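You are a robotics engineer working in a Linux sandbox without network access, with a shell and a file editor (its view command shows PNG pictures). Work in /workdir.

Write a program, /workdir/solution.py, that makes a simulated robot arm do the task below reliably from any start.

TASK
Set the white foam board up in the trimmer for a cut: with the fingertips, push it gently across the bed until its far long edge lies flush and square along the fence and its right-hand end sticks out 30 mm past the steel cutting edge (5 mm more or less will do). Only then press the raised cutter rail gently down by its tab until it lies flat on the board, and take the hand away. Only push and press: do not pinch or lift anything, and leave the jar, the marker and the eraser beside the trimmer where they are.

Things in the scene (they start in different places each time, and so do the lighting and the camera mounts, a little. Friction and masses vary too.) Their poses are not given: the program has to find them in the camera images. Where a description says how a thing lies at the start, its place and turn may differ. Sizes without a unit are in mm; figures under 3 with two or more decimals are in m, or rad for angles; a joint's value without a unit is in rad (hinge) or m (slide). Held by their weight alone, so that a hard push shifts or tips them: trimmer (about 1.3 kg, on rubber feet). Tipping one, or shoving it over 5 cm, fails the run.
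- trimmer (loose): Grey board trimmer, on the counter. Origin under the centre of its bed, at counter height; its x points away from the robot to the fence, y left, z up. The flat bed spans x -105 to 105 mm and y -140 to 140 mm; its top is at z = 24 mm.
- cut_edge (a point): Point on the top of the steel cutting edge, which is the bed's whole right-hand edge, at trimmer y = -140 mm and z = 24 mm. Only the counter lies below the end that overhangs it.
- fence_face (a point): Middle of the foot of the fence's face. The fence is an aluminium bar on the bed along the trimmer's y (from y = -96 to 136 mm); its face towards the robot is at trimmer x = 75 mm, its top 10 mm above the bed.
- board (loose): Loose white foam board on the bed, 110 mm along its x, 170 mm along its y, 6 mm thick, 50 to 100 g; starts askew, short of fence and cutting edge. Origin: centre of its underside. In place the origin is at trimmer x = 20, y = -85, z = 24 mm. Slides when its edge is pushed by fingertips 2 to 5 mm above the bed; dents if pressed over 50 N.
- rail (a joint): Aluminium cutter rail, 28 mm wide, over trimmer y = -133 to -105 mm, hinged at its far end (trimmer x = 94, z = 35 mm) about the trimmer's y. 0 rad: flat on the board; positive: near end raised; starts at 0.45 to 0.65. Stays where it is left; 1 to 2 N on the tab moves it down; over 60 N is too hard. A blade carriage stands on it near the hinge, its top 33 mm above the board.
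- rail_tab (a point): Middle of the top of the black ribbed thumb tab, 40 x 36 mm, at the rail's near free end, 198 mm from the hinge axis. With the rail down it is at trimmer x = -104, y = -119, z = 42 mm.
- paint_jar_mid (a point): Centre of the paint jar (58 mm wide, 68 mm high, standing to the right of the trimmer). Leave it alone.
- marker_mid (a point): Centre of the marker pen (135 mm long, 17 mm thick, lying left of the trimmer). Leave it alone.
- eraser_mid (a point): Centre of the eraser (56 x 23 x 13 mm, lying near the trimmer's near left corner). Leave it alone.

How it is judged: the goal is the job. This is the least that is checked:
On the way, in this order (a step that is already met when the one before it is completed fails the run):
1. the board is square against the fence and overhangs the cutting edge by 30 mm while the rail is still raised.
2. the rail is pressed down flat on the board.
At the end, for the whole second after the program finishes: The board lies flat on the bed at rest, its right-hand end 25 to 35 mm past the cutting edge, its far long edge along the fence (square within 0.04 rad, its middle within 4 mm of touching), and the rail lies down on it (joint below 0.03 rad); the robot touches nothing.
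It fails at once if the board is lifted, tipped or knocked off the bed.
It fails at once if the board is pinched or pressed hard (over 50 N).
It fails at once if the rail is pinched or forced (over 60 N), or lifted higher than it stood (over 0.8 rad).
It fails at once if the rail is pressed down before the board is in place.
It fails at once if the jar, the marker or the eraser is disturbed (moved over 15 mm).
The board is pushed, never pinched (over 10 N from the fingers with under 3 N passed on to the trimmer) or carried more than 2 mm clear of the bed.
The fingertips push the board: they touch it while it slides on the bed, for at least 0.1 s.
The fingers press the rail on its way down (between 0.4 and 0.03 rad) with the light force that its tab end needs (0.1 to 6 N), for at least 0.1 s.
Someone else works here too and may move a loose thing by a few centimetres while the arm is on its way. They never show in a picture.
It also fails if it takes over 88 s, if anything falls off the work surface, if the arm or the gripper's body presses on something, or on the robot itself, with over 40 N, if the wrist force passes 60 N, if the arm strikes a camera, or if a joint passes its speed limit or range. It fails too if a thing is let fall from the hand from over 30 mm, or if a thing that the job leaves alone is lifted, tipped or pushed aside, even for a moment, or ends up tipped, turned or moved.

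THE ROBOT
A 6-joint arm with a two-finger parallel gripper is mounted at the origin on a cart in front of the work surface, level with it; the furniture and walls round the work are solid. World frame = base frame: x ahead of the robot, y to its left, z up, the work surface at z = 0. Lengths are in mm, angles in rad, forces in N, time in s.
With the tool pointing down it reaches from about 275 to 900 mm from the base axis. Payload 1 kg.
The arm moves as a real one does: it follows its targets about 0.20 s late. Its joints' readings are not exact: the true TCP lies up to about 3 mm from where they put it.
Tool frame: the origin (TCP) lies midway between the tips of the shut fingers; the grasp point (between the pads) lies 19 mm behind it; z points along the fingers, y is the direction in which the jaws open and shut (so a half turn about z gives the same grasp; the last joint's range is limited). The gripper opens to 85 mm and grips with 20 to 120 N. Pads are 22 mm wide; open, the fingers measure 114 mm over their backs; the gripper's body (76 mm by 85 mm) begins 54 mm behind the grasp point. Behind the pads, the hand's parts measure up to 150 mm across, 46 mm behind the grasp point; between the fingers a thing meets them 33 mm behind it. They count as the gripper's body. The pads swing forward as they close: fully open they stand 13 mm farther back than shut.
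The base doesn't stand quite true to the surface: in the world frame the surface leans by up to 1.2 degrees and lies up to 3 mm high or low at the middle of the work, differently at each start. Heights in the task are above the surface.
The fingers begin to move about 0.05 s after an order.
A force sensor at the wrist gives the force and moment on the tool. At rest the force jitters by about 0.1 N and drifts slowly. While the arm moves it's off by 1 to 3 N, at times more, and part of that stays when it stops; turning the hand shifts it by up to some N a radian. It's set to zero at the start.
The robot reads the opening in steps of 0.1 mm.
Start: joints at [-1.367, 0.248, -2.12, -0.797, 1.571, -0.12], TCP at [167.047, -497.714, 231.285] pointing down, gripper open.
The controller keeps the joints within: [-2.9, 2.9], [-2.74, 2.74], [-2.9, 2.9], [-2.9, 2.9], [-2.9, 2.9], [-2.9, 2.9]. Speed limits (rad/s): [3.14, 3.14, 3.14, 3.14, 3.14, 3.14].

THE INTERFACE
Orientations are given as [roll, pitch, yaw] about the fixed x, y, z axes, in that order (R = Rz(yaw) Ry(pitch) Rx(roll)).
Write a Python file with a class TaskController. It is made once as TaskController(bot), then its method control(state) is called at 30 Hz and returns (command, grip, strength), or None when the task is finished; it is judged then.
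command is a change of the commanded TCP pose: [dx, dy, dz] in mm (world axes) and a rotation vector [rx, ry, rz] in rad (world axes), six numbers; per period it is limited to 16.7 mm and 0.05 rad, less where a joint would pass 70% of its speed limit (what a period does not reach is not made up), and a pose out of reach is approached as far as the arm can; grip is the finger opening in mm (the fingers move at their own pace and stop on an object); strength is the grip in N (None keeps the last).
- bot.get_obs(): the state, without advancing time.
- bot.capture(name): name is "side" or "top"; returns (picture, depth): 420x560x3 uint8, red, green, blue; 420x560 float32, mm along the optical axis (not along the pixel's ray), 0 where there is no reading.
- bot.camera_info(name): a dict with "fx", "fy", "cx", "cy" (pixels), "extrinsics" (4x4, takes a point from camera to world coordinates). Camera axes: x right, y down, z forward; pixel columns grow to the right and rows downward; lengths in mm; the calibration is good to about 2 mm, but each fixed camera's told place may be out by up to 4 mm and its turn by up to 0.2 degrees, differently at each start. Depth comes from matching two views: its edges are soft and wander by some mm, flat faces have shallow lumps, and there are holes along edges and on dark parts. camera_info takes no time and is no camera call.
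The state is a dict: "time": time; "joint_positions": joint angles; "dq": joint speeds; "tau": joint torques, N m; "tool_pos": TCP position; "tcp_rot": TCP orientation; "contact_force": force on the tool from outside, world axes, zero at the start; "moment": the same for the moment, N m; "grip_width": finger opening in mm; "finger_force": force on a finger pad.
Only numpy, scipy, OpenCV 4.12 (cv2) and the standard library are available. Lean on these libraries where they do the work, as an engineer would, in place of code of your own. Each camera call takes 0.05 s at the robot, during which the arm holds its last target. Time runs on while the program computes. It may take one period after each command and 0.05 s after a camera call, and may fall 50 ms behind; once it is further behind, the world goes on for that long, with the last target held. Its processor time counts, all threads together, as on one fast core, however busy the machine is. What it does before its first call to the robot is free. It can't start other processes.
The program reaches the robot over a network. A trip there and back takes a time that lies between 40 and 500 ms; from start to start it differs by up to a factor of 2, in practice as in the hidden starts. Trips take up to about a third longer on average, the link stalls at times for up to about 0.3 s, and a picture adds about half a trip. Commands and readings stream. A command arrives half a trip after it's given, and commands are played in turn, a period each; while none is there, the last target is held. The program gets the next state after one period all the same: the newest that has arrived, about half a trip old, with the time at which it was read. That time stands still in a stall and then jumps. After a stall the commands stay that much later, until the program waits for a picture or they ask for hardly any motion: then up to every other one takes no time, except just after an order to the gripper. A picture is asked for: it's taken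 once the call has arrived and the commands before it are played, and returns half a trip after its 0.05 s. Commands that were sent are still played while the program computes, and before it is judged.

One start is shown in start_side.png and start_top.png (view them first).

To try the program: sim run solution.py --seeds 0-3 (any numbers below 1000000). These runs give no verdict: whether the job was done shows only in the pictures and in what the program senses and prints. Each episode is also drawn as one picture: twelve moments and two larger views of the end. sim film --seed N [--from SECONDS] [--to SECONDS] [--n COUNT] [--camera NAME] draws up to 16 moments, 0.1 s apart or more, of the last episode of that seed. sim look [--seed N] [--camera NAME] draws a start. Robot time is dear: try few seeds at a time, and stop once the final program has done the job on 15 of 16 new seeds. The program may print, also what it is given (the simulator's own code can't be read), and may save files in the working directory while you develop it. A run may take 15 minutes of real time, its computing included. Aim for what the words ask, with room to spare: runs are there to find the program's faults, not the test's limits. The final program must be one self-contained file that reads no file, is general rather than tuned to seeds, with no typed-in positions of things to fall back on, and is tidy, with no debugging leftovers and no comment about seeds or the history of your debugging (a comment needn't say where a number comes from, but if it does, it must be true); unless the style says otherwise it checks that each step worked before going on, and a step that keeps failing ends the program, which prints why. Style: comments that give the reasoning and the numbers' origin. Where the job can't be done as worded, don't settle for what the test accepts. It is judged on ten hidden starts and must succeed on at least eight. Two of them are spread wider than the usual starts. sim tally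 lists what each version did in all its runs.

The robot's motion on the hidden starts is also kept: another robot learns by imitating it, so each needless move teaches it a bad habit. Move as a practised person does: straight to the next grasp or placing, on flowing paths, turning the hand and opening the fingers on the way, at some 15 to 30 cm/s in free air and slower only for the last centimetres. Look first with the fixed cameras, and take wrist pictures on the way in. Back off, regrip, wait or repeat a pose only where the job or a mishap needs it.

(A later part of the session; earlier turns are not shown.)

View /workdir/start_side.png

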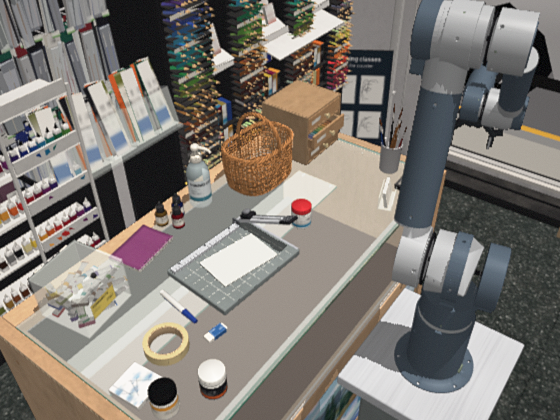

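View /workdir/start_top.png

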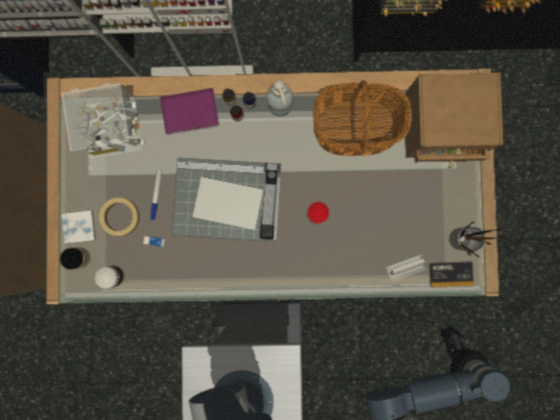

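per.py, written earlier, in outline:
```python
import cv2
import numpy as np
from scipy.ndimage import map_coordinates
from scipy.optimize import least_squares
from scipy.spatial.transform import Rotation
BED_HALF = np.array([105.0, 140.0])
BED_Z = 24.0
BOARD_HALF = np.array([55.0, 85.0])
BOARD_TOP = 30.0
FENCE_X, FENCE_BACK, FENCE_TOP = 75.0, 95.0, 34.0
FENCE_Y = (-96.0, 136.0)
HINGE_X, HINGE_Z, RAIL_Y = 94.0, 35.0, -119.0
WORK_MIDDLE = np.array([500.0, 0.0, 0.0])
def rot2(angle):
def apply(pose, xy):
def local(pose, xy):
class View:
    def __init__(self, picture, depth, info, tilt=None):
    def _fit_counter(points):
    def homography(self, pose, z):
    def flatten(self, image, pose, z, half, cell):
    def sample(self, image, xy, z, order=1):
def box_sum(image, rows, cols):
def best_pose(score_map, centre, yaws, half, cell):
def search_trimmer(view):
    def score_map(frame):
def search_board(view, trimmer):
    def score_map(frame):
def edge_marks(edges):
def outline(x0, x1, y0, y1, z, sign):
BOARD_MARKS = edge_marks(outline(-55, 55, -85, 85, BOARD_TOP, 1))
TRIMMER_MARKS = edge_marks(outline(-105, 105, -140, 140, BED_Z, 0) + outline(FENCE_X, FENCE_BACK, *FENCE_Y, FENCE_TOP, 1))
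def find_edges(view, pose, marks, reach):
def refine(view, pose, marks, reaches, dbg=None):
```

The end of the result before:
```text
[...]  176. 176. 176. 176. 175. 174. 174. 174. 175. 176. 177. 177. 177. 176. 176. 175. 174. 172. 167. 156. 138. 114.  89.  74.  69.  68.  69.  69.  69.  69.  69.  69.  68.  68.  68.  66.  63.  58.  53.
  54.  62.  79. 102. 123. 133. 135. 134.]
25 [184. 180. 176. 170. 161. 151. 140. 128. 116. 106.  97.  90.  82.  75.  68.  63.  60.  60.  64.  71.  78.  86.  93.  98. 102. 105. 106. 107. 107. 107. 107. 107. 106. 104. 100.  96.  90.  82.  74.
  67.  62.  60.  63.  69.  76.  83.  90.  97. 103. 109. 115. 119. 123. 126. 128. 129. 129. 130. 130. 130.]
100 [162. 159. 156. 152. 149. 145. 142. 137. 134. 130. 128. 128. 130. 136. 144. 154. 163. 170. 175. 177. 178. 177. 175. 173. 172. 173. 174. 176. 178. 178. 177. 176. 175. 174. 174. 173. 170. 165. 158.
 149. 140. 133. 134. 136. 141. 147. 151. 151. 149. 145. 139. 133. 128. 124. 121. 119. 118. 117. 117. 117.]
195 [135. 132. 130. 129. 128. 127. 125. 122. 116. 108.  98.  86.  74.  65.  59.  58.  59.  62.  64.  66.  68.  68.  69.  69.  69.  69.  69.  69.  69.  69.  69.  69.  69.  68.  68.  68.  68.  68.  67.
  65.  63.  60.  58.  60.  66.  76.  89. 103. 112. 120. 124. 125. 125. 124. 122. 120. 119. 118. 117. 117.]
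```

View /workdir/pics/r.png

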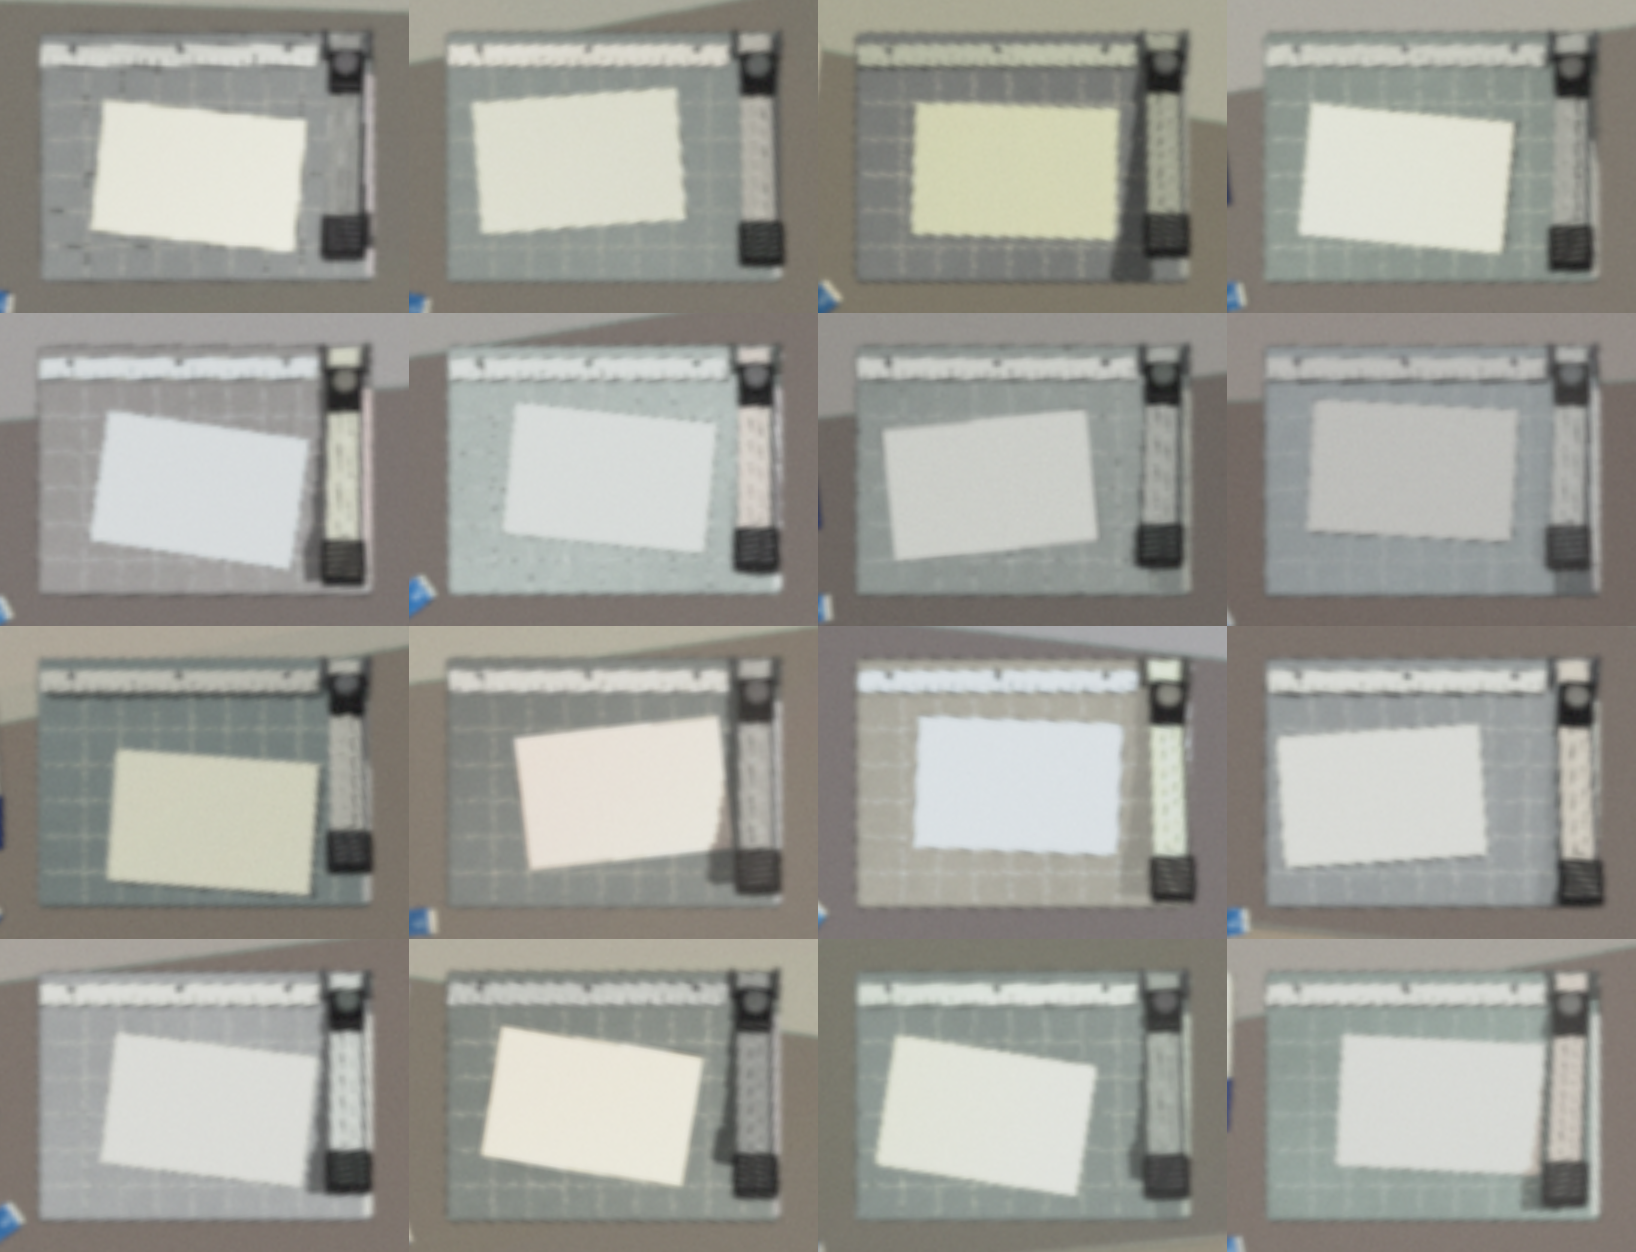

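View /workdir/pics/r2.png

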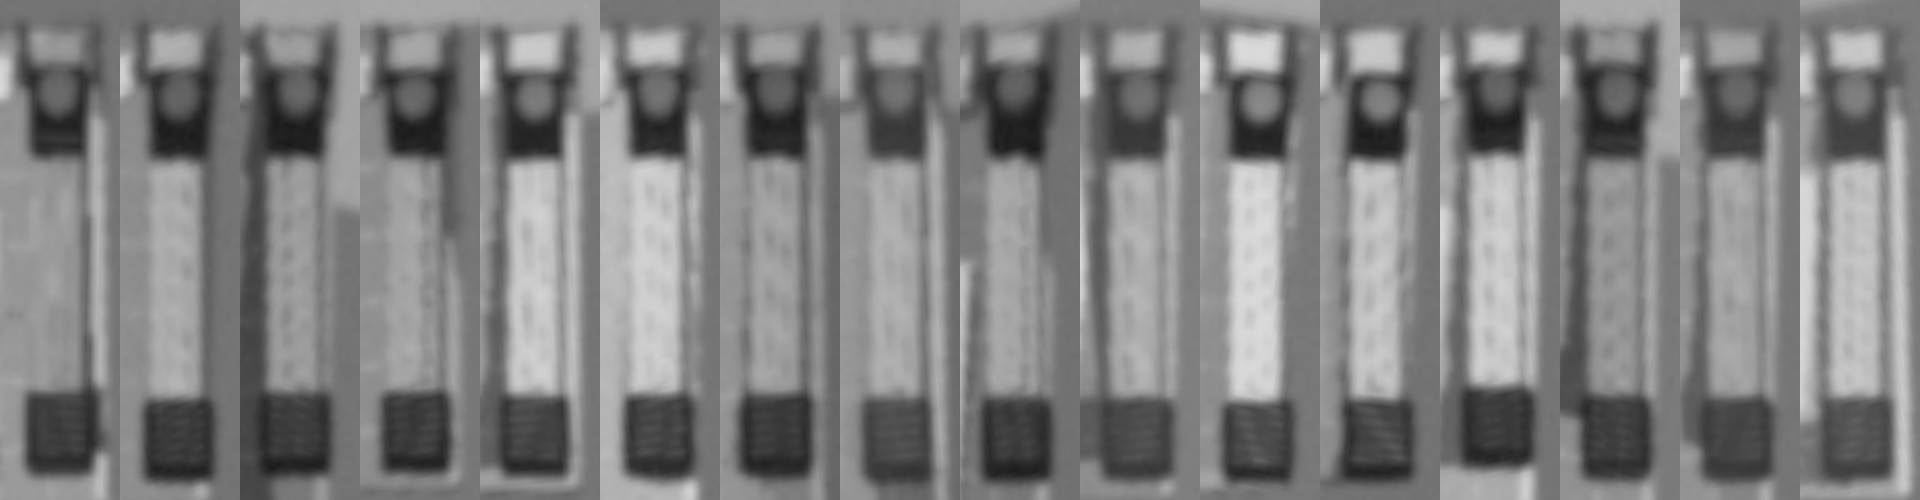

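```bash
cd /workdir; cat per.py > explore.py; cat >> explore.py <<'E'
import pickle,time
from scipy.interpolate import BPoly
DT=1/30
class TaskController:
    def __init__(s,bot):
        s.bot=bot; s.st=bot.get_obs(); s.log=[]; s.pics=[]; s.tag=''
        s.cmd=np.array(s.st['tool_pos']); s.R=Rotation.from_euler('xyz',s.st['tcp_rot']); s.yaw=s.st['tcp_rot'][2]
        s.g=s.job(); s.grip=60
    def control(s,st):
        s.st=st; s.log.append((s.tag,s.cmd.copy(),s.R.as_euler('xyz'),st))
        r=next(s.g,None)
        if r is None:
            pickle.dump((s.log,s.pics,s.tilt,s.T),open('/workdir/data/e_%d.pkl'%(time.time()*1000),'wb')); return None
        p,yaw=r; R=Rotation.from_matrix(s.tilt)*Rotation.from_euler('xyz',[np.pi,0,yaw])
        c=np.r_[p-s.cmd,(R*s.R.inv()).as_rotvec()]; s.cmd=p; s.R=R; s.yaw=yaw
        return c,s.grip,20
    def snap(s,names=('top','side')):
        for n in names: s.pics.append((s.tag,n,*s.bot.capture(n),s.bot.camera_info(n),s.bot.get_obs()))
    def look(s,tilt=None):
        s.snap(); _,_,im,dep,info,_=s.pics[-2]; V=View(im,dep,info,tilt); s.tilt=V.tilt
        hid=V.hidden.copy(); T0=search_trimmer(V); V.hidden[:]=0
        s.T,q=refine(V,T0,edge_marks(outline(75,92,-96,136,34,1)),(10,5,4)); V.hidden=hid
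        B,qb=refine(V,search_board(V,s.T),BOARD_MARKS,(5,4)); s.B=np.r_[local(s.T,B[:2]),B[2]-s.T[2]]
        print(s.tag,s.T,s.B,q,qb)
    def W(s,x,y,z): return WORK_MIDDLE+s.tilt@np.r_[apply(s.T,[x,y]),z]
    def L(s,p):
        q=s.tilt.T@(p-WORK_MIDDLE); return np.r_[local(s.T,q[:2]),q[2]]
    def go(s,pts,yaw,T):
        b=BPoly(np.array([s.cmd]+pts)[:,None],[0,1]); y0=s.yaw; n=int(T*30)
        for i in range(1,n+1):
            u=i/n; u=u*u*(3-2*u); yield b(u),y0+(yaw-y0)*u
    def hold(s,T):
        for i in range(int(T*30)): yield s.cmd,s.yaw
    def guard(s,d,v,dist,F):
        d=d/np.linalg.norm(d); f0=s.st['contact_force'].copy()
        for i in range(int(dist/v*30)):
            if -(s.st['contact_force']-f0)@d>F: print(s.tag,'hit',s.L(s.cmd),s.L(s.st['tool_pos'])); return
            yield s.cmd+d*v*DT,s.yaw
    def job(s):
        s.tag='start'; s.look(); B=s.B; a=s.T[2]
        x=B[0]-55-11-12-35*abs(B[2]); y=max(B[1],-15)
        s.tag='go'; yield from s.go([s.cmd+[150,120,10],s.W(x-30,y+20,290),s.W(x,y,200)],a,2.6)
        s.tag='high'; yield from s.hold(.3); s.snap()
        yield from s.go([s.W(x,y,50)],a,1.0)
        s.tag='hover'; yield from s.hold(.5); s.look(s.tilt); B=s.B
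        x=B[0]-55-11-12-35*abs(B[2]); y=max(B[1],-15)
        yield from s.go([s.W(x,y,35)],a,.7); yield from s.hold(.3)
        s.tag='down'; yield from s.guard(np.array([0,0,-1.]),10,35,3); zc=s.L(s.cmd)[2]
        s.tag='press'; yield from s.hold(.7)
        z=zc+7
        s.tag='up'; yield from s.go([s.W(x,y,z)],a,.3); yield from s.hold(.5)
        s.tag='push1'; yield from s.go([s.W(-46-12,y,z)],a,1.0)
        s.tag='fence'; yield from s.guard(s.W(1,0,0)-s.W(0,0,0),10,25,3)
        s.tag='fhold'; yield from s.hold(.6); s.snap(); xf=s.L(s.cmd)[0]
        s.tag='hop'; yl=B[1]+85+11+15
        yield from s.go([s.W(xf-20,y,z+10),s.W(xf-20,y+30,z+50),s.W(12,yl,z+50),s.W(12,yl,z+20)],a+np.pi/2,1.8)
        s.tag='hover2'; yield from s.hold(.3); s.snap()
        yield from s.go([s.W(12,yl,z)],a+np.pi/2,.6)
        s.tag='push2'; yield from s.go([s.W(16,23,z)],a+np.pi/2,1.8)
        s.tag='short'; yield from s.hold(.6); s.snap()
        s.tag='push3'; yield from s.go([s.W(16.5,11,z)],a+np.pi/2,.6); yield from s.hold(.6); s.snap()
        s.tag='totab'; s.grip=0
        yield from s.go([s.W(16,35,z+5),s.W(-30,30,200),s.W(-50,-10,200)],a+np.pi/2,1.3); s.tag='mid'; s.snap()
        arc=lambda t: s.W(94-198*np.cos(t)+7*np.sin(t),-119,35+198*np.sin(t)+7*np.cos(t)+zc+3-19)
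        yield from s.go([s.W(-55,-119,210),arc(.75)],a+np.pi/2,1.0); s.tag='overtab'; s.snap()
        s.tag='rail'
        for t in np.arange(.75,.07,-.01): yield arc(t),s.yaw
        s.tag='seat'; yield from s.hold(.2); yield from s.guard(np.array([0,0,-1.]),10,25,4); yield from s.hold(.5)
        s.tag='away'; yield from s.go([s.cmd+[0,0,60],s.cmd+[-60,0,100]],s.yaw,1.); s.snap()
E
sim run explore.py --seeds 0-2; ls pics
```

```text
seed 0: ran (32.4 s, 0.18 s of it while the program computed)
  peaks (forces smoothed over 0.04 s; joint_speed as a share of its limit): {'wrist_N': 35.39, 'joint_speed': 0.33}
  printed:
    start [  7.64074728 -65.55889683  -0.19677657] [-4.33093855 28.79480029  0.07300625] (146, 8, 158) (110, 70, 180)
    hover [  7.63914365 -65.61736751  -0.19646724] [-4.3948983  28.82129627  0.07257911] (147, 8, 158) (59, 69, 129)
    down hit [-84.87728265  28.61861177  14.00105792] [-82.92113981  24.26330829  24.4019301 ]
    fence hit [-46.33333333  28.82129627  21.00105792] [-48.13192536  24.25542116  27.61071133]
seed 1: ran (33.5 s, 0.11 s of it while the program computed)
  peaks (forces smoothed over 0.04 s; joint_speed as a share of its limit): {'wrist_N': 42.92, 'joint_speed': 0.31}
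  printed:
    start [ 53.55285385 -16.56921835   0.18032187] [-12.67318085   5.52801579  -0.03137306] (148, 8, 158) (110, 66, 180)
    hover [ 53.5719585  -16.61126962   0.1804235 ] [-12.85926901   5.55449604  -0.03400963] (147, 8, 158) (56, 61, 121)
    down hit [-91.75622612   5.44214212  12.33551054] [-91.53931087   1.05108426  20.12351334]
    fence hit [-38.66666667   5.55449604  19.33551054] [-42.11238553   0.70839502  23.64517499]
    seat hit [-102.57435694 -119.08922223   36.13796084] [-103.02570169 -123.35735452   43.84618511]
seed 2: ran (33.22 s, 0.11 s of it while the program computed)
  peaks (forces smoothed over 0.04 s; joint_speed as a share of its limit): {'wrist_N': 51.89, 'joint_speed': 0.33}
  printed:
    start [ 35.46286765 -11.34448795  -0.16426204] [-18.99796398  20.93665362  -0.09654989] (145, 8, 158) (110, 70, 180)
    hover [ 35.48326471 -11.22583958  -0.16387836] [-19.11005761  20.73742347  -0.09465102] (145, 8, 158) (58, 70, 128)
    down hit [-100.5022476    20.39341895   14.00296793] [-98.85989017  16.28979607  21.59199005]
    fence hit [-46.          20.73742347  21.00296793] [-48.59212354  16.37163866  24.72434227]
seed 0 drawn, picture: /workdir/pics/film_19_0.png
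seed 1 drawn, picture: /workdir/pics/film_19_1.png
seed 2 drawn, picture: /workdir/pics/film_19_2.png
3 run
film_19_0.png
film_19_1.png
film_19_2.png
look_1.png
pl.png
r.png
r2.png
sidea.png
sideb.png
topa.png
topb.png
```

View /workdir/pics/film_19_0.png

```bash
cd /workdir; cat > l.py <<'E'
import pickle,glob,sys,numpy as np
from per import *
np.set_printoptions(precision=1,suppress=True,linewidth=200)
fs=sorted(glob.glob('data/e_*'))
log,pics,tilt,T=pickle.load(open(fs[int(sys.argv[1])],'rb'))
def L(p):
    q=tilt.T@(p-WORK_MIDDLE); return np.r_[local(T,q[:2]),q[2]]
print(T)
for i,(tag,c,e,st) in enumerate(log):
    fine=tag in('press','fhold','up')
    if i%(2 if fine else 6)==0 or tag=='down' and log[i+8][0]!='down':
        f=st['contact_force']; f=np.r_[f[:2]@rot2(T[2]),f[2]]
        r=(Rotation.from_euler('xyz',st['tcp_rot'])*Rotation.from_euler('xyz',e).inv()).as_rotvec()*1000
        print(i,'%.2f'%st['time'],tag,L(c),L(st['tool_pos'])-L(c),'F',f,'r',r,'%.1f %.1f'%(st['grip_width'],st['finger_force']))
E
python3 l.py 0
```

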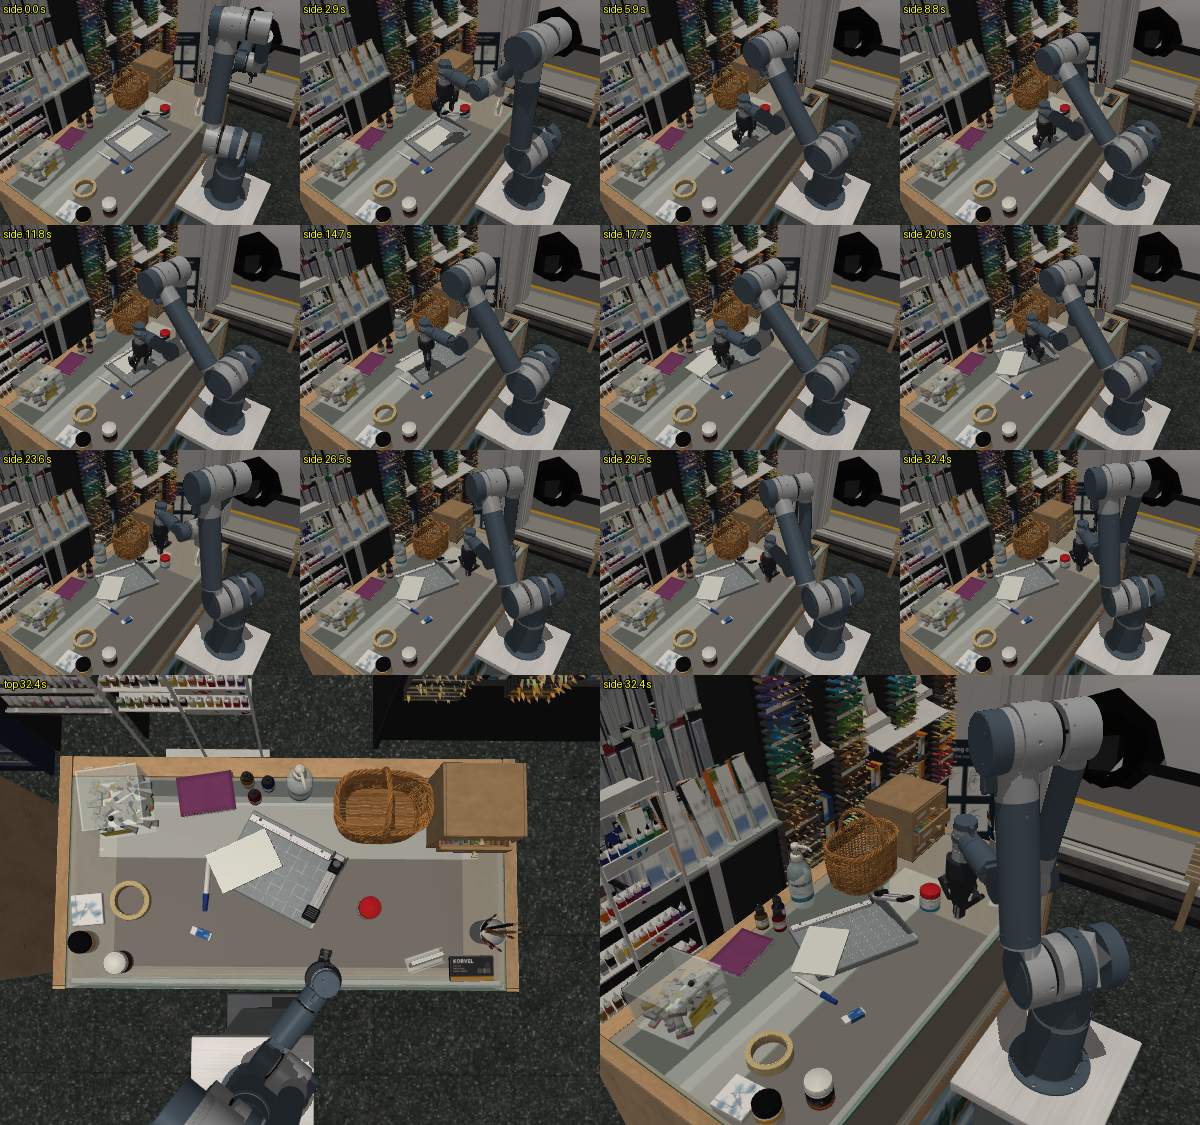

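```text
[  7.6 -65.6  -0.2]
0 0.00  [-252.2 -483.5  229.1] [0. 0. 0.] F [0. 0. 0.] r [0. 0. 0.] 85.4 0.0
6 0.62 go [-246.1 -475.9  229.6] [-6.  -7.9 -0.3] F [-0.2  0.  -0.2] r [  6.7   2.9 -17.7] 78.8 0.0
12 0.82 go [-229.9 -452.7  231.2] [-18.6 -30.4   2. ] F [-0.9 -0.5  0.1] r [ -9.   -0.4 -59.6] 60.1 0.0
18 1.02 go [-207.8 -412.4  234.6] [-29.1 -56.8   1.8] F [ 0.4  0.1 -0.2] r [ -15.1   -3.1 -101.7] 60.1 0.0
24 1.22 go [-183.8 -354.9  239.6] [-34.9 -85.9  -0.2] F [ 0.2 -0.1 -0.7] r [ -16.5   -4.8 -139.5] 60.1 0.0
30 1.41 go [-161.2 -283.2  245.3] [ -35.2 -113.6   -1.4] F [-0.7  0.2 -0.7] r [ -18.3   -7.2 -169.9] 60.1 0.0
36 1.62 go [-141.7 -204.1  250.2] [ -29.  -128.4    0.6] F [-0.9  0.3  0.4] r [ -21.5  -12.1 -184.3] 60.1 0.0
42 1.83 go [-126.1 -126.9  252.1] [ -20.9 -124.8    4.9] F [-0.6 -0.  -0. ] r [ -20.2  -15.8 -183.3] 60.1 0.0
48 2.01 go [-113.8  -60.6  249.4] [ -17.3 -122.6   10.8] F [-0.1 -0.4  0. ] r [ -18.2  -18.9 -197. ] 60.1 0.0
54 2.23 go [-104.2  -12.1  241.4] [-12.1 -92.2  18.5] F [-1.2 -0.4  0.5] r [ -14.2  -20.1 -176.4] 60.1 0.0
60 2.42 go [-96.5  16.4 229.2] [-10.6 -62.   26.3] F [-1.2  0.3 -0.6] r [ -11.2  -20.9 -156.6] 60.1 0.0
66 2.63 go [-90.5  27.9 215.5] [ -9.1 -32.2  28.8] F [-1.3 -0.2 -0.1] r [  -8.5  -19.5 -125.9] 60.1 0.0
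72 2.81 go [-86.4  29.5 204.4] [ -6.3 -14.9  28.9] F [-1.  -0.3 -0.2] r [ -7.6 -20.6 -99.3] 60.1 0.0
78 3.02 go [-84.9  28.9 200. ] [-1.6 -5.7 18.5] F [-1.3 -1.   0.3] r [ -6.5 -18.2 -47.8] 60.1 0.0
84 3.23 high [-84.9  28.9 200. ] [ 1.  -4.7  9.7] F [-1.3 -1.1 -0.2] r [ -6.  -17.  -12.9] 60.1 0.0
90 3.83 high [-84.9  28.9 195.8] [ 2.  -4.5 11.3] F [-1.6 -0.8 -0.1] r [ -5.9 -17.9  -0.3] 60.1 0.0
96 4.02 high [-84.9  28.9 167.6] [ 2.4 -4.5 37.8] F [-1.7 -0.5  0.5] r [ -6.2 -19.4  -0.1] 60.1 0.0
102 4.22 high [-84.9  28.9 125. ] [ 3.  -4.5 63.1] F [-1.1 -1.2  0.9] r [ -6.4 -20.2   0.3] 60.1 0.0
108 4.42 high [-84.9  28.9  82.4] [ 3.7 -4.5 69.9] F [-2.1 -0.6  0.2] r [ -6.1 -19.1   1. ] 60.1 0.0
114 4.62 high [-84.9  28.9  54.2] [ 4.  -4.6 53.7] F [-0.8 -1.1 -0.3] r [ -5.7 -17.1   1.3] 60.1 0.0
120 4.82 hover [-84.9  28.9  50. ] [ 3.4 -4.6 24.1] F [-1.3 -0.9 -0.9] r [ -5.2 -15.1   1.1] 60.1 0.0
126 5.03 hover [-84.9  28.9  50. ] [ 2.8 -4.6  8.9] F [-1.4 -0.8 -0.5] r [ -5.4 -15.9   0.7] 60.1 0.0
132 5.22 hover [-84.9  28.9  50. ] [ 2.7 -4.5  7.7] F [-1.3 -0.9  0. ] r [ -6.  -18.8   0.3] 60.1 0.0
138 5.86 hover [-84.9  28.9  47. ] [ 2.  -4.4  9.9] F [-1.4 -0.8  0. ] r [ -5.8 -17.8  -0.2] 60.1 0.0
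144 6.04 hover [-84.9  28.8  40.9] [ 1.9 -4.4 14.5] F [-1.2 -0.8  0.2] r [ -5.8 -17.7  -0.2] 60.1 0.0
150 6.23 hover [-84.9  28.8  35.8] [ 1.3 -4.4 15. ] F [-1.6 -1.   0.1] r [ -5.5 -16.4  -0.2] 60.1 0.0
156 6.46 hover [-84.9  28.8  35. ] [ 0.4 -4.5  9.4] F [-1.6 -0.8 -0.3] r [ -5.1 -14.3  -0.4] 60.1 0.0
162 6.66 hover [-84.9  28.8  35. ] [ 1.4 -4.6  7.3] F [-1.3 -0.7 -0. ] r [ -5.5 -16.4  -0.4] 60.1 0.0
168 6.86 down [-84.9  28.8  33. ] [ 1.8 -4.5  9. ] F [-1.5 -0.7  0.1] r [ -5.8 -17.7  -0.4] 60.1 0.0
174 7.05 down [-84.9  28.8  31. ] [ 1.9 -4.4  9.8] F [-1.4 -0.8  0.1] r [ -5.7 -17.6  -0.1] 60.1 0.0
180 7.26 down [-84.9  28.8  29. ] [ 1.9 -4.4  9.8] F [-1.5 -0.6 -0.1] r [ -5.7 -17.5  -0.1] 60.1 0.0
186 7.46 down [-84.9  28.7  27. ] [ 1.9 -4.4  9.8] F [-1.4 -0.6 -0. ] r [ -5.7 -17.5  -0.1] 60.1 0.0
192 7.65 down [-84.9  28.7  25. ] [ 1.9 -4.4  9.9] F [-1.4 -0.8 -0.1] r [ -5.7 -17.5  -0.1] 60.1 0.0
198 7.84 down [-84.9  28.7  23. ] [ 1.9 -4.4 10. ] F [-1.2 -0.6 -0. ] r [ -5.7 -17.5  -0.1] 60.1 0.0
204 8.05 down [-84.9  28.7  21. ] [ 1.9 -4.4  9.9] F [-1.4 -0.6 -0.2] r [ -5.7 -17.5  -0.1] 60.1 0.0
210 8.24 down [-84.9  28.7  19. ] [ 1.9 -4.4 10. ] F [-1.4 -0.7  0.1] r [ -5.7 -17.6  -0.1] 60.1 0.0
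216 8.45 down [-84.9  28.6  17. ] [ 1.9 -4.4  9.9] F [-1.5 -0.8  0.2] r [ -5.7 -17.6  -0.2] 60.1 0.0
218 8.52 down [-84.9  28.6  16.3] [ 1.9 -4.4  9.9] F [-1.5 -0.7 -0. ] r [ -5.8 -17.6  -0.1] 60.1 0.0
219 8.52 down [-84.9  28.6  16. ] [ 1.9 -4.4 10.2] F [-1.5 -0.7 -0. ] r [ -5.8 -17.6  -0.1] 60.1 0.0
220 8.52 down [-84.9  28.6  15.7] [ 1.9 -4.4 10.6] F [-1.5 -0.7 -0. ] r [ -5.8 -17.6  -0.1] 60.1 0.0
221 8.62 down [-84.9  28.6  15.3] [ 1.9 -4.4  9.8] F [-1.3 -1.  -0.1] r [ -5.7 -17.6  -0.1] 60.1 0.0
222 8.66 down [-84.9  28.6  15. ] [ 1.9 -4.4  9.8] F [-1.3 -1.  -0.2] r [ -5.7 -17.5  -0.1] 60.1 0.0
223 8.68 down [-84.9  28.6  14.7] [ 1.9 -4.4  9.9] F [-1.4 -0.9 -0.2] r [ -5.7 -17.4  -0.2] 60.1 0.0
224 8.71 down [-84.9  28.6  14.3] [ 1.9 -4.4 10.1] F [-2.  -1.1  2. ] r [ -5.7 -17.7   0.1] 60.1 1.0
225 8.74 down [-84.9  28.6  14. ] [ 2.  -4.4 10.4] F [-2.9 -1.2  3.2] r [ -5.7 -18.3   0.2] 60.1 1.5
226 8.79 press [-84.9  28.6  14. ] [ 2.  -4.3 10.3] F [-4.5 -1.6  6.8] r [ -5.8 -19.1   0.6] 60.1 3.4
228 8.85 press [-84.9  28.6  14. ] [ 2.  -4.3 10.2] F [-6.8 -2.1 10.8] r [ -5.9 -20.1   1.1] 60.1 5.5
230 8.93 press [-84.9  28.6  14. ] [ 2.1 -4.3 10.1] F [-10.1  -2.7  17. ] r [ -6.  -21.6   1.5] 60.1 8.5
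232 8.98 press [-84.9  28.6  14. ] [ 2.2 -4.3 10.1] F [-12.8  -3.1  21.9] r [ -6.4 -22.9   1.7] 60.1 10.9
234 9.05 press [-84.9  28.6  14. ] [ 2.2 -4.3 10. ] F [-15.2  -3.4  26. ] r [ -6.6 -23.9   1.7] 60.1 13.0
236 9.12 press [-84.9  28.6  14. ] [ 2.2 -4.2 10. ] F [-16.6  -3.4  28.4] r [ -6.7 -24.5   1.7] 60.1 14.2
238 9.19 press [-84.9  28.6  14. ] [ 2.2 -4.3 10. ] F [-17.5  -3.5  29.8] r [ -6.8 -24.9   1.7] 60.1 14.9
240 9.24 press [-84.9  28.6  14. ] [ 2.2 -4.3 10. ] F [-17.8  -3.5  30.2] r [ -6.9 -25.1   1.7] 60.1 15.1
242 9.31 press [-84.9  28.6  14. ] [ 2.2 -4.3 10. ] F [-18.   -3.6  30.7] r [ -6.9 -25.2   1.7] 60.1 15.3
244 9.39 press [-84.9  28.6  14. ] [ 2.2 -4.2  9.9] F [-18.3  -3.4  30.9] r [ -6.8 -25.2   1.8] 60.1 15.4
246 9.45 press [-84.9  28.6  14. ] [ 2.2 -4.3 10. ] F [-18.2  -3.5  30.9] r [ -6.9 -25.2   1.7] 60.1 15.5
248 9.50 up [-84.9  28.6  14.9] [ 2.2 -4.3  9.1] F [-18.3  -3.5  30.9] r [ -6.9 -25.3   1.8] 60.1 15.5
250 9.58 up [-84.9  28.7  16.9] [ 2.2 -4.3  7. ] F [-18.3  -3.5  31. ] r [ -6.9 -25.3   1.8] 60.1 15.5
252 9.65 up [-84.9  28.8  19.2] [ 2.2 -4.4  4.8] F [-18.3  -3.6  31.1] r [ -6.9 -25.3   1.8] 60.1 15.5
254 9.72 up [-84.9  28.8  20.8] [ 2.2 -4.5  3.2] F [-18.4  -3.5  31. ] r [ -6.9 -25.2   1.8] 60.1 15.5
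256 9.76 up [-84.9  28.8  21. ] [ 2.2 -4.5  3. ] F [-18.   -3.5  30.4] r [ -6.9 -25.3   1.8] 60.1 15.2
258 9.85 up [-84.9  28.8  21. ] [ 2.2 -4.5  3.2] F [-10.8  -2.5  14.5] r [ -6.4 -22.6   1.9] 60.1 7.2
260 9.91 up [-84.9  28.8  21. ] [ 2.1 -4.6  3.4] F [-5.1 -1.3  3.5] r [ -6.2 -19.7   0.7] 60.1 1.8
262 9.98 up [-84.9  28.8  21. ] [ 2.8 -4.7  4.5] F [-1.3 -0.9  0.2] r [ -6.4 -20.2  -0.7] 60.1 0.0
264 10.06 up [-84.9  28.8  21. ] [ 2.7 -4.5  5.2] F [-1.3 -0.3 -0.2] r [ -6.  -19.3  -0.5] 60.1 0.0
266 10.12 up [-84.9  28.8  21. ] [ 2.8 -4.6  5.9] F [-1.3 -0.9 -0. ] r [ -6.2 -19.4  -0.6] 60.1 0.0
268 10.19 up [-84.9  28.8  21. ] [ 2.9 -4.6  6.4] F [-1.4 -0.6  0.1] r [ -6.2 -19.5  -0.6] 60.1 0.0
270 10.25 up [-84.9  28.8  21. ] [ 3.  -4.6  6.6] F [-1.6 -0.8  0. ] r [ -6.1 -19.5  -0.6] 60.1 0.0
276 10.44 push1 [-82.1  28.8  21. ] [-0.2 -4.6  6.9] F [-1.5 -0.6 -0. ] r [ -6.  -18.8  -0.6] 60.1 0.0
282 10.64 push1 [-75.5  28.8  21. ] [-7.8 -4.6  6.4] F [-1.7 -1.  -0.1] r [ -5.  -14.3  -0.5] 60.1 0.0
288 10.86 push1 [-67.5  28.8  21. ] [-9.1 -4.7  6.7] F [-1.6 -1.  -0.1] r [ -5.4 -16.   -0.5] 60.1 0.0
294 11.05 push1 [-60.8  28.8  21. ] [-8.5 -4.5  6.8] F [-1.2 -0.5 -0. ] r [ -5.5 -16.9  -0.3] 60.1 0.1
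300 11.26 push1 [-58.   28.8  21. ] [-3.8 -4.5  6.8] F [-1.6 -1.  -0. ] r [ -5.6 -17.2  -0.2] 60.1 0.1
306 11.45 fence [-56.   28.8  21. ] [-1.5 -4.4  6.9] F [-1.6 -0.8 -0.3] r [ -5.6 -17.5  -0.2] 60.1 0.1
312 11.64 fence [-54.   28.8  21. ] [-1.3 -4.4  6.9] F [-1.7 -0.8  0.3] r [ -5.6 -17.3  -0.2] 60.1 0.1
318 11.85 fence [-52.   28.8  21. ] [-1.1 -4.5  6.9] F [-1.6 -0.9  0.1] r [ -5.7 -17.4  -0.3] 60.1 0.1
324 12.05 fence [-50.   28.8  21. ] [-1.1 -4.5  6.9] F [-1.6 -0.7 -0.3] r [ -5.6 -17.4  -0.3] 60.1 0.1
330 12.26 fence [-48.   28.8  21. ] [-1.1 -4.5  6.9] F [-1.7 -0.5  0. ] r [ -5.7 -17.3  -0.2] 60.1 0.1
336 12.46 fhold [-46.3  28.8  21. ] [-1.7 -4.6  6.6] F [-6.  -1.3  3.1] r [ -5.6 -15.2   0.7] 60.1 2.7
338 12.53 fhold [-46.3  28.8  21. ] [-1.6 -4.6  6.4] F [-8.6 -1.5  5.5] r [ -5.5 -14.3   0.9] 60.1 4.5
340 12.59 fhold [-46.3  28.8  21. ] [-1.5 -4.5  6.3] F [-11.1  -1.6   7.9] r [ -5.2 -13.3   1.1] 60.1 6.2
342 12.64 fhold [-46.3  28.8  21. ] [-1.5 -4.5  6.3] F [-12.3  -1.8   9.3] r [ -5.1 -12.7   1.1] 60.1 7.2
344 12.72 fhold [-46.3  28.8  21. ] [-1.4 -4.5  6.2] F [-13.6  -1.8  10.4] r [ -5.  -12.    1.3] 60.1 8.0
346 12.78 fhold [-46.3  28.8  21. ] [-1.4 -4.6  6.2] F [-14.1  -1.9  11.1] r [ -5.  -11.8   1.1] 60.1 8.4
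348 12.85 fhold [-46.3  28.8  21. ] [-1.4 -4.5  6.2] F [-14.4  -1.9  11.4] r [ -5.  -11.6   1.4] 60.1 8.6
350 12.92 fhold [-46.3  28.8  21. ] [-1.4 -4.6  6.2] F [-14.6  -1.9  11.5] r [ -5.  -11.5   1.3] 60.1 8.8
352 12.98 fhold [-46.3  28.8  21. ] [-1.4 -4.6  6.2] F [-14.7  -1.9  11.7] r [ -5.  -11.5   1.2] 60.1 8.8
354 13.43 hop [-46.4  28.8  21. ] [-1.3 -4.6  6.2] F [-14.8  -1.9  11.8] r [ -4.9 -11.4  -0.3] 60.1 8.9
360 13.62 hop [-49.7  29.2  23.2] [ 2.  -4.9  4. ] F [-14.7  -1.8  11.5] r [ -4.5 -10.8 -71.1] 60.1 8.8
366 13.82 hop [-54.8  32.8  29.8] [ 7.5 -8.8 -2. ] F [-7.  -1.6 -0.4] r [  -4.6  -10.6 -191.5] 60.1 2.0
372 14.03 hop [-55.4  44.3  41. ] [  4.3 -18.9  -8.2] F [-7.5 -2.6 -0. ] r [  -4.8  -11.4 -288.3] 60.1 2.0
378 14.21 hop [-46.1  65.8  52.9] [ -8.5 -34.2 -12.9] F [-8.7 -3.5  0.4] r [  -2.6   -7.2 -380.1] 60.1 2.8
384 14.42 hop [-27.2  93.7  59.9] [-25.7 -45.8  -8.9] F [-9.1 -4.3  0.9] r [   1.1   -1.4 -400.7] 60.1 3.3
390 14.63 hop [ -6.5 119.4  59. ] [-30.  -44.6   2.4] F [-8.5 -4.5  1.7] r [   6.3   -2.6 -367.6] 60.1 3.4
396 14.83 hop [  7.3 134.8  51.8] [-23.1 -33.1  14.3] F [-8.7 -3.8  2.1] r [  11.3   -5.  -316.8] 59.9 3.4
402 15.04 hop [ 11.7 139.5  43.8] [-10.4 -16.6  18.4] F [-7.2 -3.3  1.5] r [  15.5   -4.  -220.4] 59.9 2.8
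408 15.22 hover2 [ 12.  139.8  41. ] [-3.5 -7.9 13.9] F [-6.3 -2.6  0.9] r [  16.9   -1.8 -110.7] 59.9 2.7
414 15.43 hover2 [ 12.  139.8  41. ] [-1.9 -5.2  7.8] F [-6.2 -3.   0.4] r [ 17.5   2.1 -25.7] 59.9 2.6
420 15.98 hover2 [ 12.  139.8  38.5] [-1.6 -4.8  8.9] F [-6.1 -2.9  0.5] r [17.7  3.  -2.6] 59.9 2.6
426 16.18 hover2 [ 12.  139.8  29.3] [-1.8 -4.8 16.4] F [-6.2 -3.1  0.7] r [17.7  4.3 -2.5] 59.9 2.6
432 16.39 hover2 [ 12.  139.8  21.7] [-2.2 -4.8 16.6] F [-6.7 -3.5  0.4] r [17.8  5.5 -2.2] 59.9 2.7
438 16.59 push2 [ 12.1 138.   21. ] [-2.1 -2.6  9.7] F [-6.3 -2.4  0.6] r [19.2  5.1 -1.7] 59.9 2.7
444 16.79 push2 [ 12.4 129.3  21. ] [-2.2  6.3  6.8] F [-6.6 -2.2  1.1] r [19.6  4.3 -0.7] 59.9 2.9
450 16.99 push2 [ 12.8 115.1  21. ] [-1.3 19.1  7.2] F [-5.9 -0.2  0.5] r [23.2  0.3  4.6] 59.9 2.8
456 17.18 push2 [13.5 97.5 21. ] [-1.4 27.   6.7] F [-6.6  0.2  0.5] r [23.5  0.5  5.2] 59.9 2.9
462 17.38 push2 [14.1 78.2 21. ] [-1.9 30.6  5.7] F [-6.4 -0.8  0.1] r [22.8  2.7  4.7] 59.9 2.9
468 17.59 push2 [14.8 59.2 21. ] [-2.1 30.9  4.9] F [-7.1  0.2  1.3] r [23.6  3.4  6. ] 59.9 2.9
474 17.78 push2 [15.3 42.5 21. ] [-2.  29.4  4.8] F [-8.2 -0.5  3.1] r [23.8  3.5  5.9] 59.9 3.3
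480 17.99 push2 [15.8 29.9 21. ] [-1.8 22.6  4.6] F [-9.2 -1.1  3.6] r [22.6  4.2  5. ] 59.9 3.5
486 18.16 push2 [16.  23.5 21. ] [ 1.6 14.8  6.3] F [ 0.  -3.7  0.1] r [18.3 -3.3  2.4] 60.1 0.0
492 18.38 short [16. 23. 21.] [1.9 1.9 6.7] F [-0.7 -2.8  0.4] r [18.1 -4.9  0.6] 60.1 0.0
498 18.57 short [16. 23. 21.] [ 2.  -3.2  6.9] F [-0.9 -2.9  0.1] r [17.9 -5.5 -0.2] 60.1 0.0
504 18.78 short [16. 23. 21.] [ 1.9 -4.2  6.9] F [-0.8 -2.7 -0. ] r [17.7 -5.7 -0. ] 60.1 0.0
510 19.36 push3 [16.1 21.5 21. ] [ 1.8 -3.   6.9] F [-0.9 -2.8 -0.2] r [17.5 -5.8 -0.2] 60.1 0.0
516 19.56 push3 [16.3 16.  21. ] [1.6 1.7 6.9] F [-0.6 -2.7 -0.1] r [17.5 -5.8  0.1] 60.1 0.0
522 19.75 push3 [16.5 11.4 21. ] [1.6 2.6 6.9] F [-1.  -2.9  0. ] r [17.6 -5.7 -0.1] 60.1 0.0
528 19.94 push3 [16.5 11.  21. ] [ 1.8 -1.8  6.8] F [-0.9 -3.  -0.1] r [17.6 -5.7 -0.4] 60.1 0.0
534 20.16 push3 [16.5 11.  21. ] [ 2.  -4.1  7. ] F [-0.7 -2.8  0. ] r [17.4 -6.  -0.3] 60.1 0.0
540 20.36 push3 [16.5 11.  21. ] [ 1.9 -4.4  7. ] F [-0.8 -2.6 -0. ] r [17.5 -5.9 -0. ] 60.1 0.0
546 20.92 totab [16.3 13.  21.9] [ 2.1 -6.6  6.1] F [-0.9 -2.7 -0.1] r [17.3 -5.9 -0.2] 60.1 0.0
552 21.09 totab [12.9 20.4 35.5] [  5.9 -14.   -6.9] F [-2.4 -2.8  4.3] r [16.8 -7.2 -0.5] 36.8 2.6
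558 21.30 totab [ 1.1 25.4 77.8] [ 15.8 -14.4 -42.1] F [-0.8 -2.4 -1. ] r [16.9 -7.1 -2.5] 5.4 0.0
564 21.52 totab [-17.7  21.8 137.3] [ 25.9  -3.6 -69. ] F [-1.2 -2.9 -0.7] r [17.3 -6.2 -0.8] 0.0 0.0
570 21.72 totab [-36.    9.4 182.9] [ 29.7  10.2 -62.9] F [-0.8 -2.1  0.1] r [17.1 -8.4  1.1] 0.0 0.0
576 21.91 totab [-47.1  -4.8 199. ] [ 23.9  16.9 -29. ] F [-0.7 -2.7  1.6] r [ 15.7 -12.5   2.6] 0.0 0.0
582 22.61 mid [-50.  -10.7 200.1] [ 1.9 -3.4  6.5] F [-0.9 -2.8 -0. ] r [17.6 -5.4  0.1] 0.0 0.0
588 22.82 mid [-51.1 -38.  201.9] [ 2.9 22.8  4.9] F [-0.7 -1.9 -0.3] r [17.9 -5.4  0.6] 0.0 0.0
594 23.02 mid [-51.8 -79.8 200.5] [ 3.2 48.8  7.6] F [-1.5 -2.  -0.2] r [17.9 -6.   1.3] 0.0 0.0
600 23.22 mid [ -50.2 -108.9  191.2] [-0.2 44.2 17. ] F [-1.1 -2.8  0.2] r [17.7 -5.4 -0.2] 0.0 0.0
606 23.42 mid [ -47.3 -118.4  178.3] [-4.3 20.1 23.8] F [-1.  -2.9  0.3] r [19.6 -1.1 -1.7] 0.0 0.0
612 24.02 rail [ -46.1 -119.   173.1] [ 2.5 -4.3  7.9] F [-0.9 -2.6 -0.2] r [16.9 -7.   0.3] 0.0 0.0
618 24.06 rail [ -54.3 -119.   164.4] [10.7 -4.4 16.5] F [-0.9 -2.7 -0.2] r [16.8 -7.2  0.2] 0.0 0.0
624 24.42 rail [ -61.9 -119.   155.3] [18.1 -4.6 25.1] F [-0.7 -2.8  0. ] r [16.9 -6.8 -0. ] 0.0 0.0
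630 24.63 rail [ -68.9 -119.   145.7] [20.  -4.5 29.2] F [-0.8 -2.6 -0.1] r [17.3 -6.1 -0.1] 0.0 0.0
636 24.82 rail [ -75.4 -119.   135.8] [19.5 -4.5 31.1] F [-0.9 -2.7 -0.5] r [17.5 -5.7 -0.2] 0.0 0.0
642 25.02 rail [ -81.2 -119.   125.4] [18.5 -4.6 32.6] F [-0.8 -3.1 -0.1] r [17.5 -6.  -0.2] 0.0 0.0
648 25.23 rail [ -86.5 -119.   114.8] [16.4 -4.6 32.8] F [-0.3 -3.3  0.2] r [17.4 -6.1 -0.1] 0.0 0.0
654 25.43 rail [ -91.  -119.   103.8] [15.1 -4.6 34. ] F [-0.9 -2.8 -0.4] r [17.3 -6.  -0.1] 0.0 0.0
660 25.62 rail [ -95.  -119.    92.6] [13.5 -4.6 34.7] F [-0.9 -3.1  0. ] r [17.3 -6.  -0.2] 0.0 0.0
666 25.78 rail [ -98.2 -119.    81.1] [12.8 -4.6 37.6] F [-0.9 -2.5 -0. ] r [17.4 -6.  -0.2] 0.0 0.0
672 26.03 rail [-100.7 -119.    69.5] [ 9.9 -4.6 35.4] F [-0.7 -3.1  0.2] r [17.4 -6.  -0.1] 0.0 0.0
678 26.23 rail [-102.6 -119.    57.8] [ 8.2 -4.6 35.8] F [-0.9 -3.  -0.1] r [17.4 -6.  -0.1] 0.0 0.0
684 26.43 seat [-102.8 -119.    55.8] [ 5.7 -4.6 26.7] F [-0.6 -3.1 -0.1] r [17.3 -5.9 -0.2] 0.0 0.0
690 26.62 seat [-102.8 -119.    54.1] [ 3.4 -4.6 16.7] F [-1.1 -2.7  0.1] r [17.4 -5.9 -0.2] 0.0 0.0
696 26.82 seat [-102.8 -119.    52.1] [ 2.2 -4.5 11.8] F [-1.  -3.  -0.1] r [17.6 -5.5 -0.2] 0.0 0.0
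702 26.92 seat [-102.8 -119.1   50.1] [ 2.2 -4.5 12.5] F [-0.8 -2.8 -0.1] r [17.2 -6.1 -0.1] 0.0 0.0
708 27.23 seat [-102.8 -119.1   48.1] [ 2.  -4.5 11.2] F [-0.8 -2.8 -0.1] r [17.3 -5.9 -0.1] 0.0 0.0
714 27.43 seat [-102.8 -119.1   46.1] [ 1.9 -4.5 11.5] F [-0.7 -2.8  0. ] r [17.3 -5.9 -0.1] 0.0 0.0
720 27.62 seat [-102.8 -119.1   44.1] [ 1.8 -4.4 11.7] F [-0.8 -2.7  0.1] r [17.6 -5.6 -0.1] 0.0 0.0
726 27.80 seat [-102.8 -119.1   42.1] [ 1.6 -4.4 11.8] F [-0.8 -2.7  0. ] r [17.7 -5.3 -0.2] 0.0 0.0
732 28.03 seat [-102.8 -119.2   40.1] [ 1.4 -4.3 11.4] F [-0.8 -2.7  0.2] r [18.  -4.9 -0.2] 0.0 0.0
738 28.23 seat [-102.8 -119.2   38.1] [ 1.2 -4.2 11.5] F [-0.9 -2.8  0. ] r [18.2 -4.6 -0.2] 0.0 0.0
744 28.42 seat [-102.8 -119.2   36.1] [ 1.1 -4.1 11.5] F [-1.1 -2.8  0.2] r [18.3 -4.4 -0.2] 0.0 0.0
750 28.42 seat [-102.7 -119.2   34.1] [ 1.1 -4.1 13.5] F [-1.1 -2.8  0.2] r [18.3 -4.4 -0.2] 0.0 0.0
756 28.83 seat [-102.7 -119.2   32.1] [ 1.8 -4.4 11.7] F [-0.8 -2.8 -0.1] r [17.5 -5.5 -0.1] 0.0 0.0
762 29.00 seat [-102.7 -119.2   30.8] [ 1.9 -4.5 11.6] F [-0.5 -2.8  0.2] r [17.4 -5.8 -0.2] 0.0 0.0
768 29.23 seat [-102.7 -119.2   30.8] [ 1.9 -4.5  9.4] F [-0.8 -3.2 -0.1] r [17.4 -5.8 -0.1] 0.0 0.0
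774 29.43 seat [-102.7 -119.2   30.8] [ 1.8 -4.5  7.4] F [-0.8 -2.9  0. ] r [17.7 -5.4 -0.2] 0.0 0.0
780 29.63 away [-103.1 -119.2   39.6] [ 2.3 -4.6 -1.7] F [-0.8 -2.9 -0.2] r [17.4 -5.8 -0.2] 0.0 0.0
786 29.83 away [-108.3 -120.    65.5] [  8.   -4.1 -24. ] F [-0.6 -2.5 -0.7] r [17.  -6.6 -0.3] 0.0 0.0
792 30.02 away [-124.1 -122.8   95.5] [ 22.2  -2.2 -35. ] F [-0.9 -2.9 -0.4] r [15.6 -8.8 -0.1] 0.0 0.0
798 30.15 away [-146.7 -127.1  119.3] [ 39.6   1.  -41.4] F [-1.  -3.   0.1] r [15.  -9.9  0.1] 0.0 0.0
804 30.43 away [-161.5 -129.9  130.5] [ 35.2   0.2 -18.6] F [-0.8 -3.   0.1] r [ 12.8 -13.   -0.4] 0.0 0.0
```

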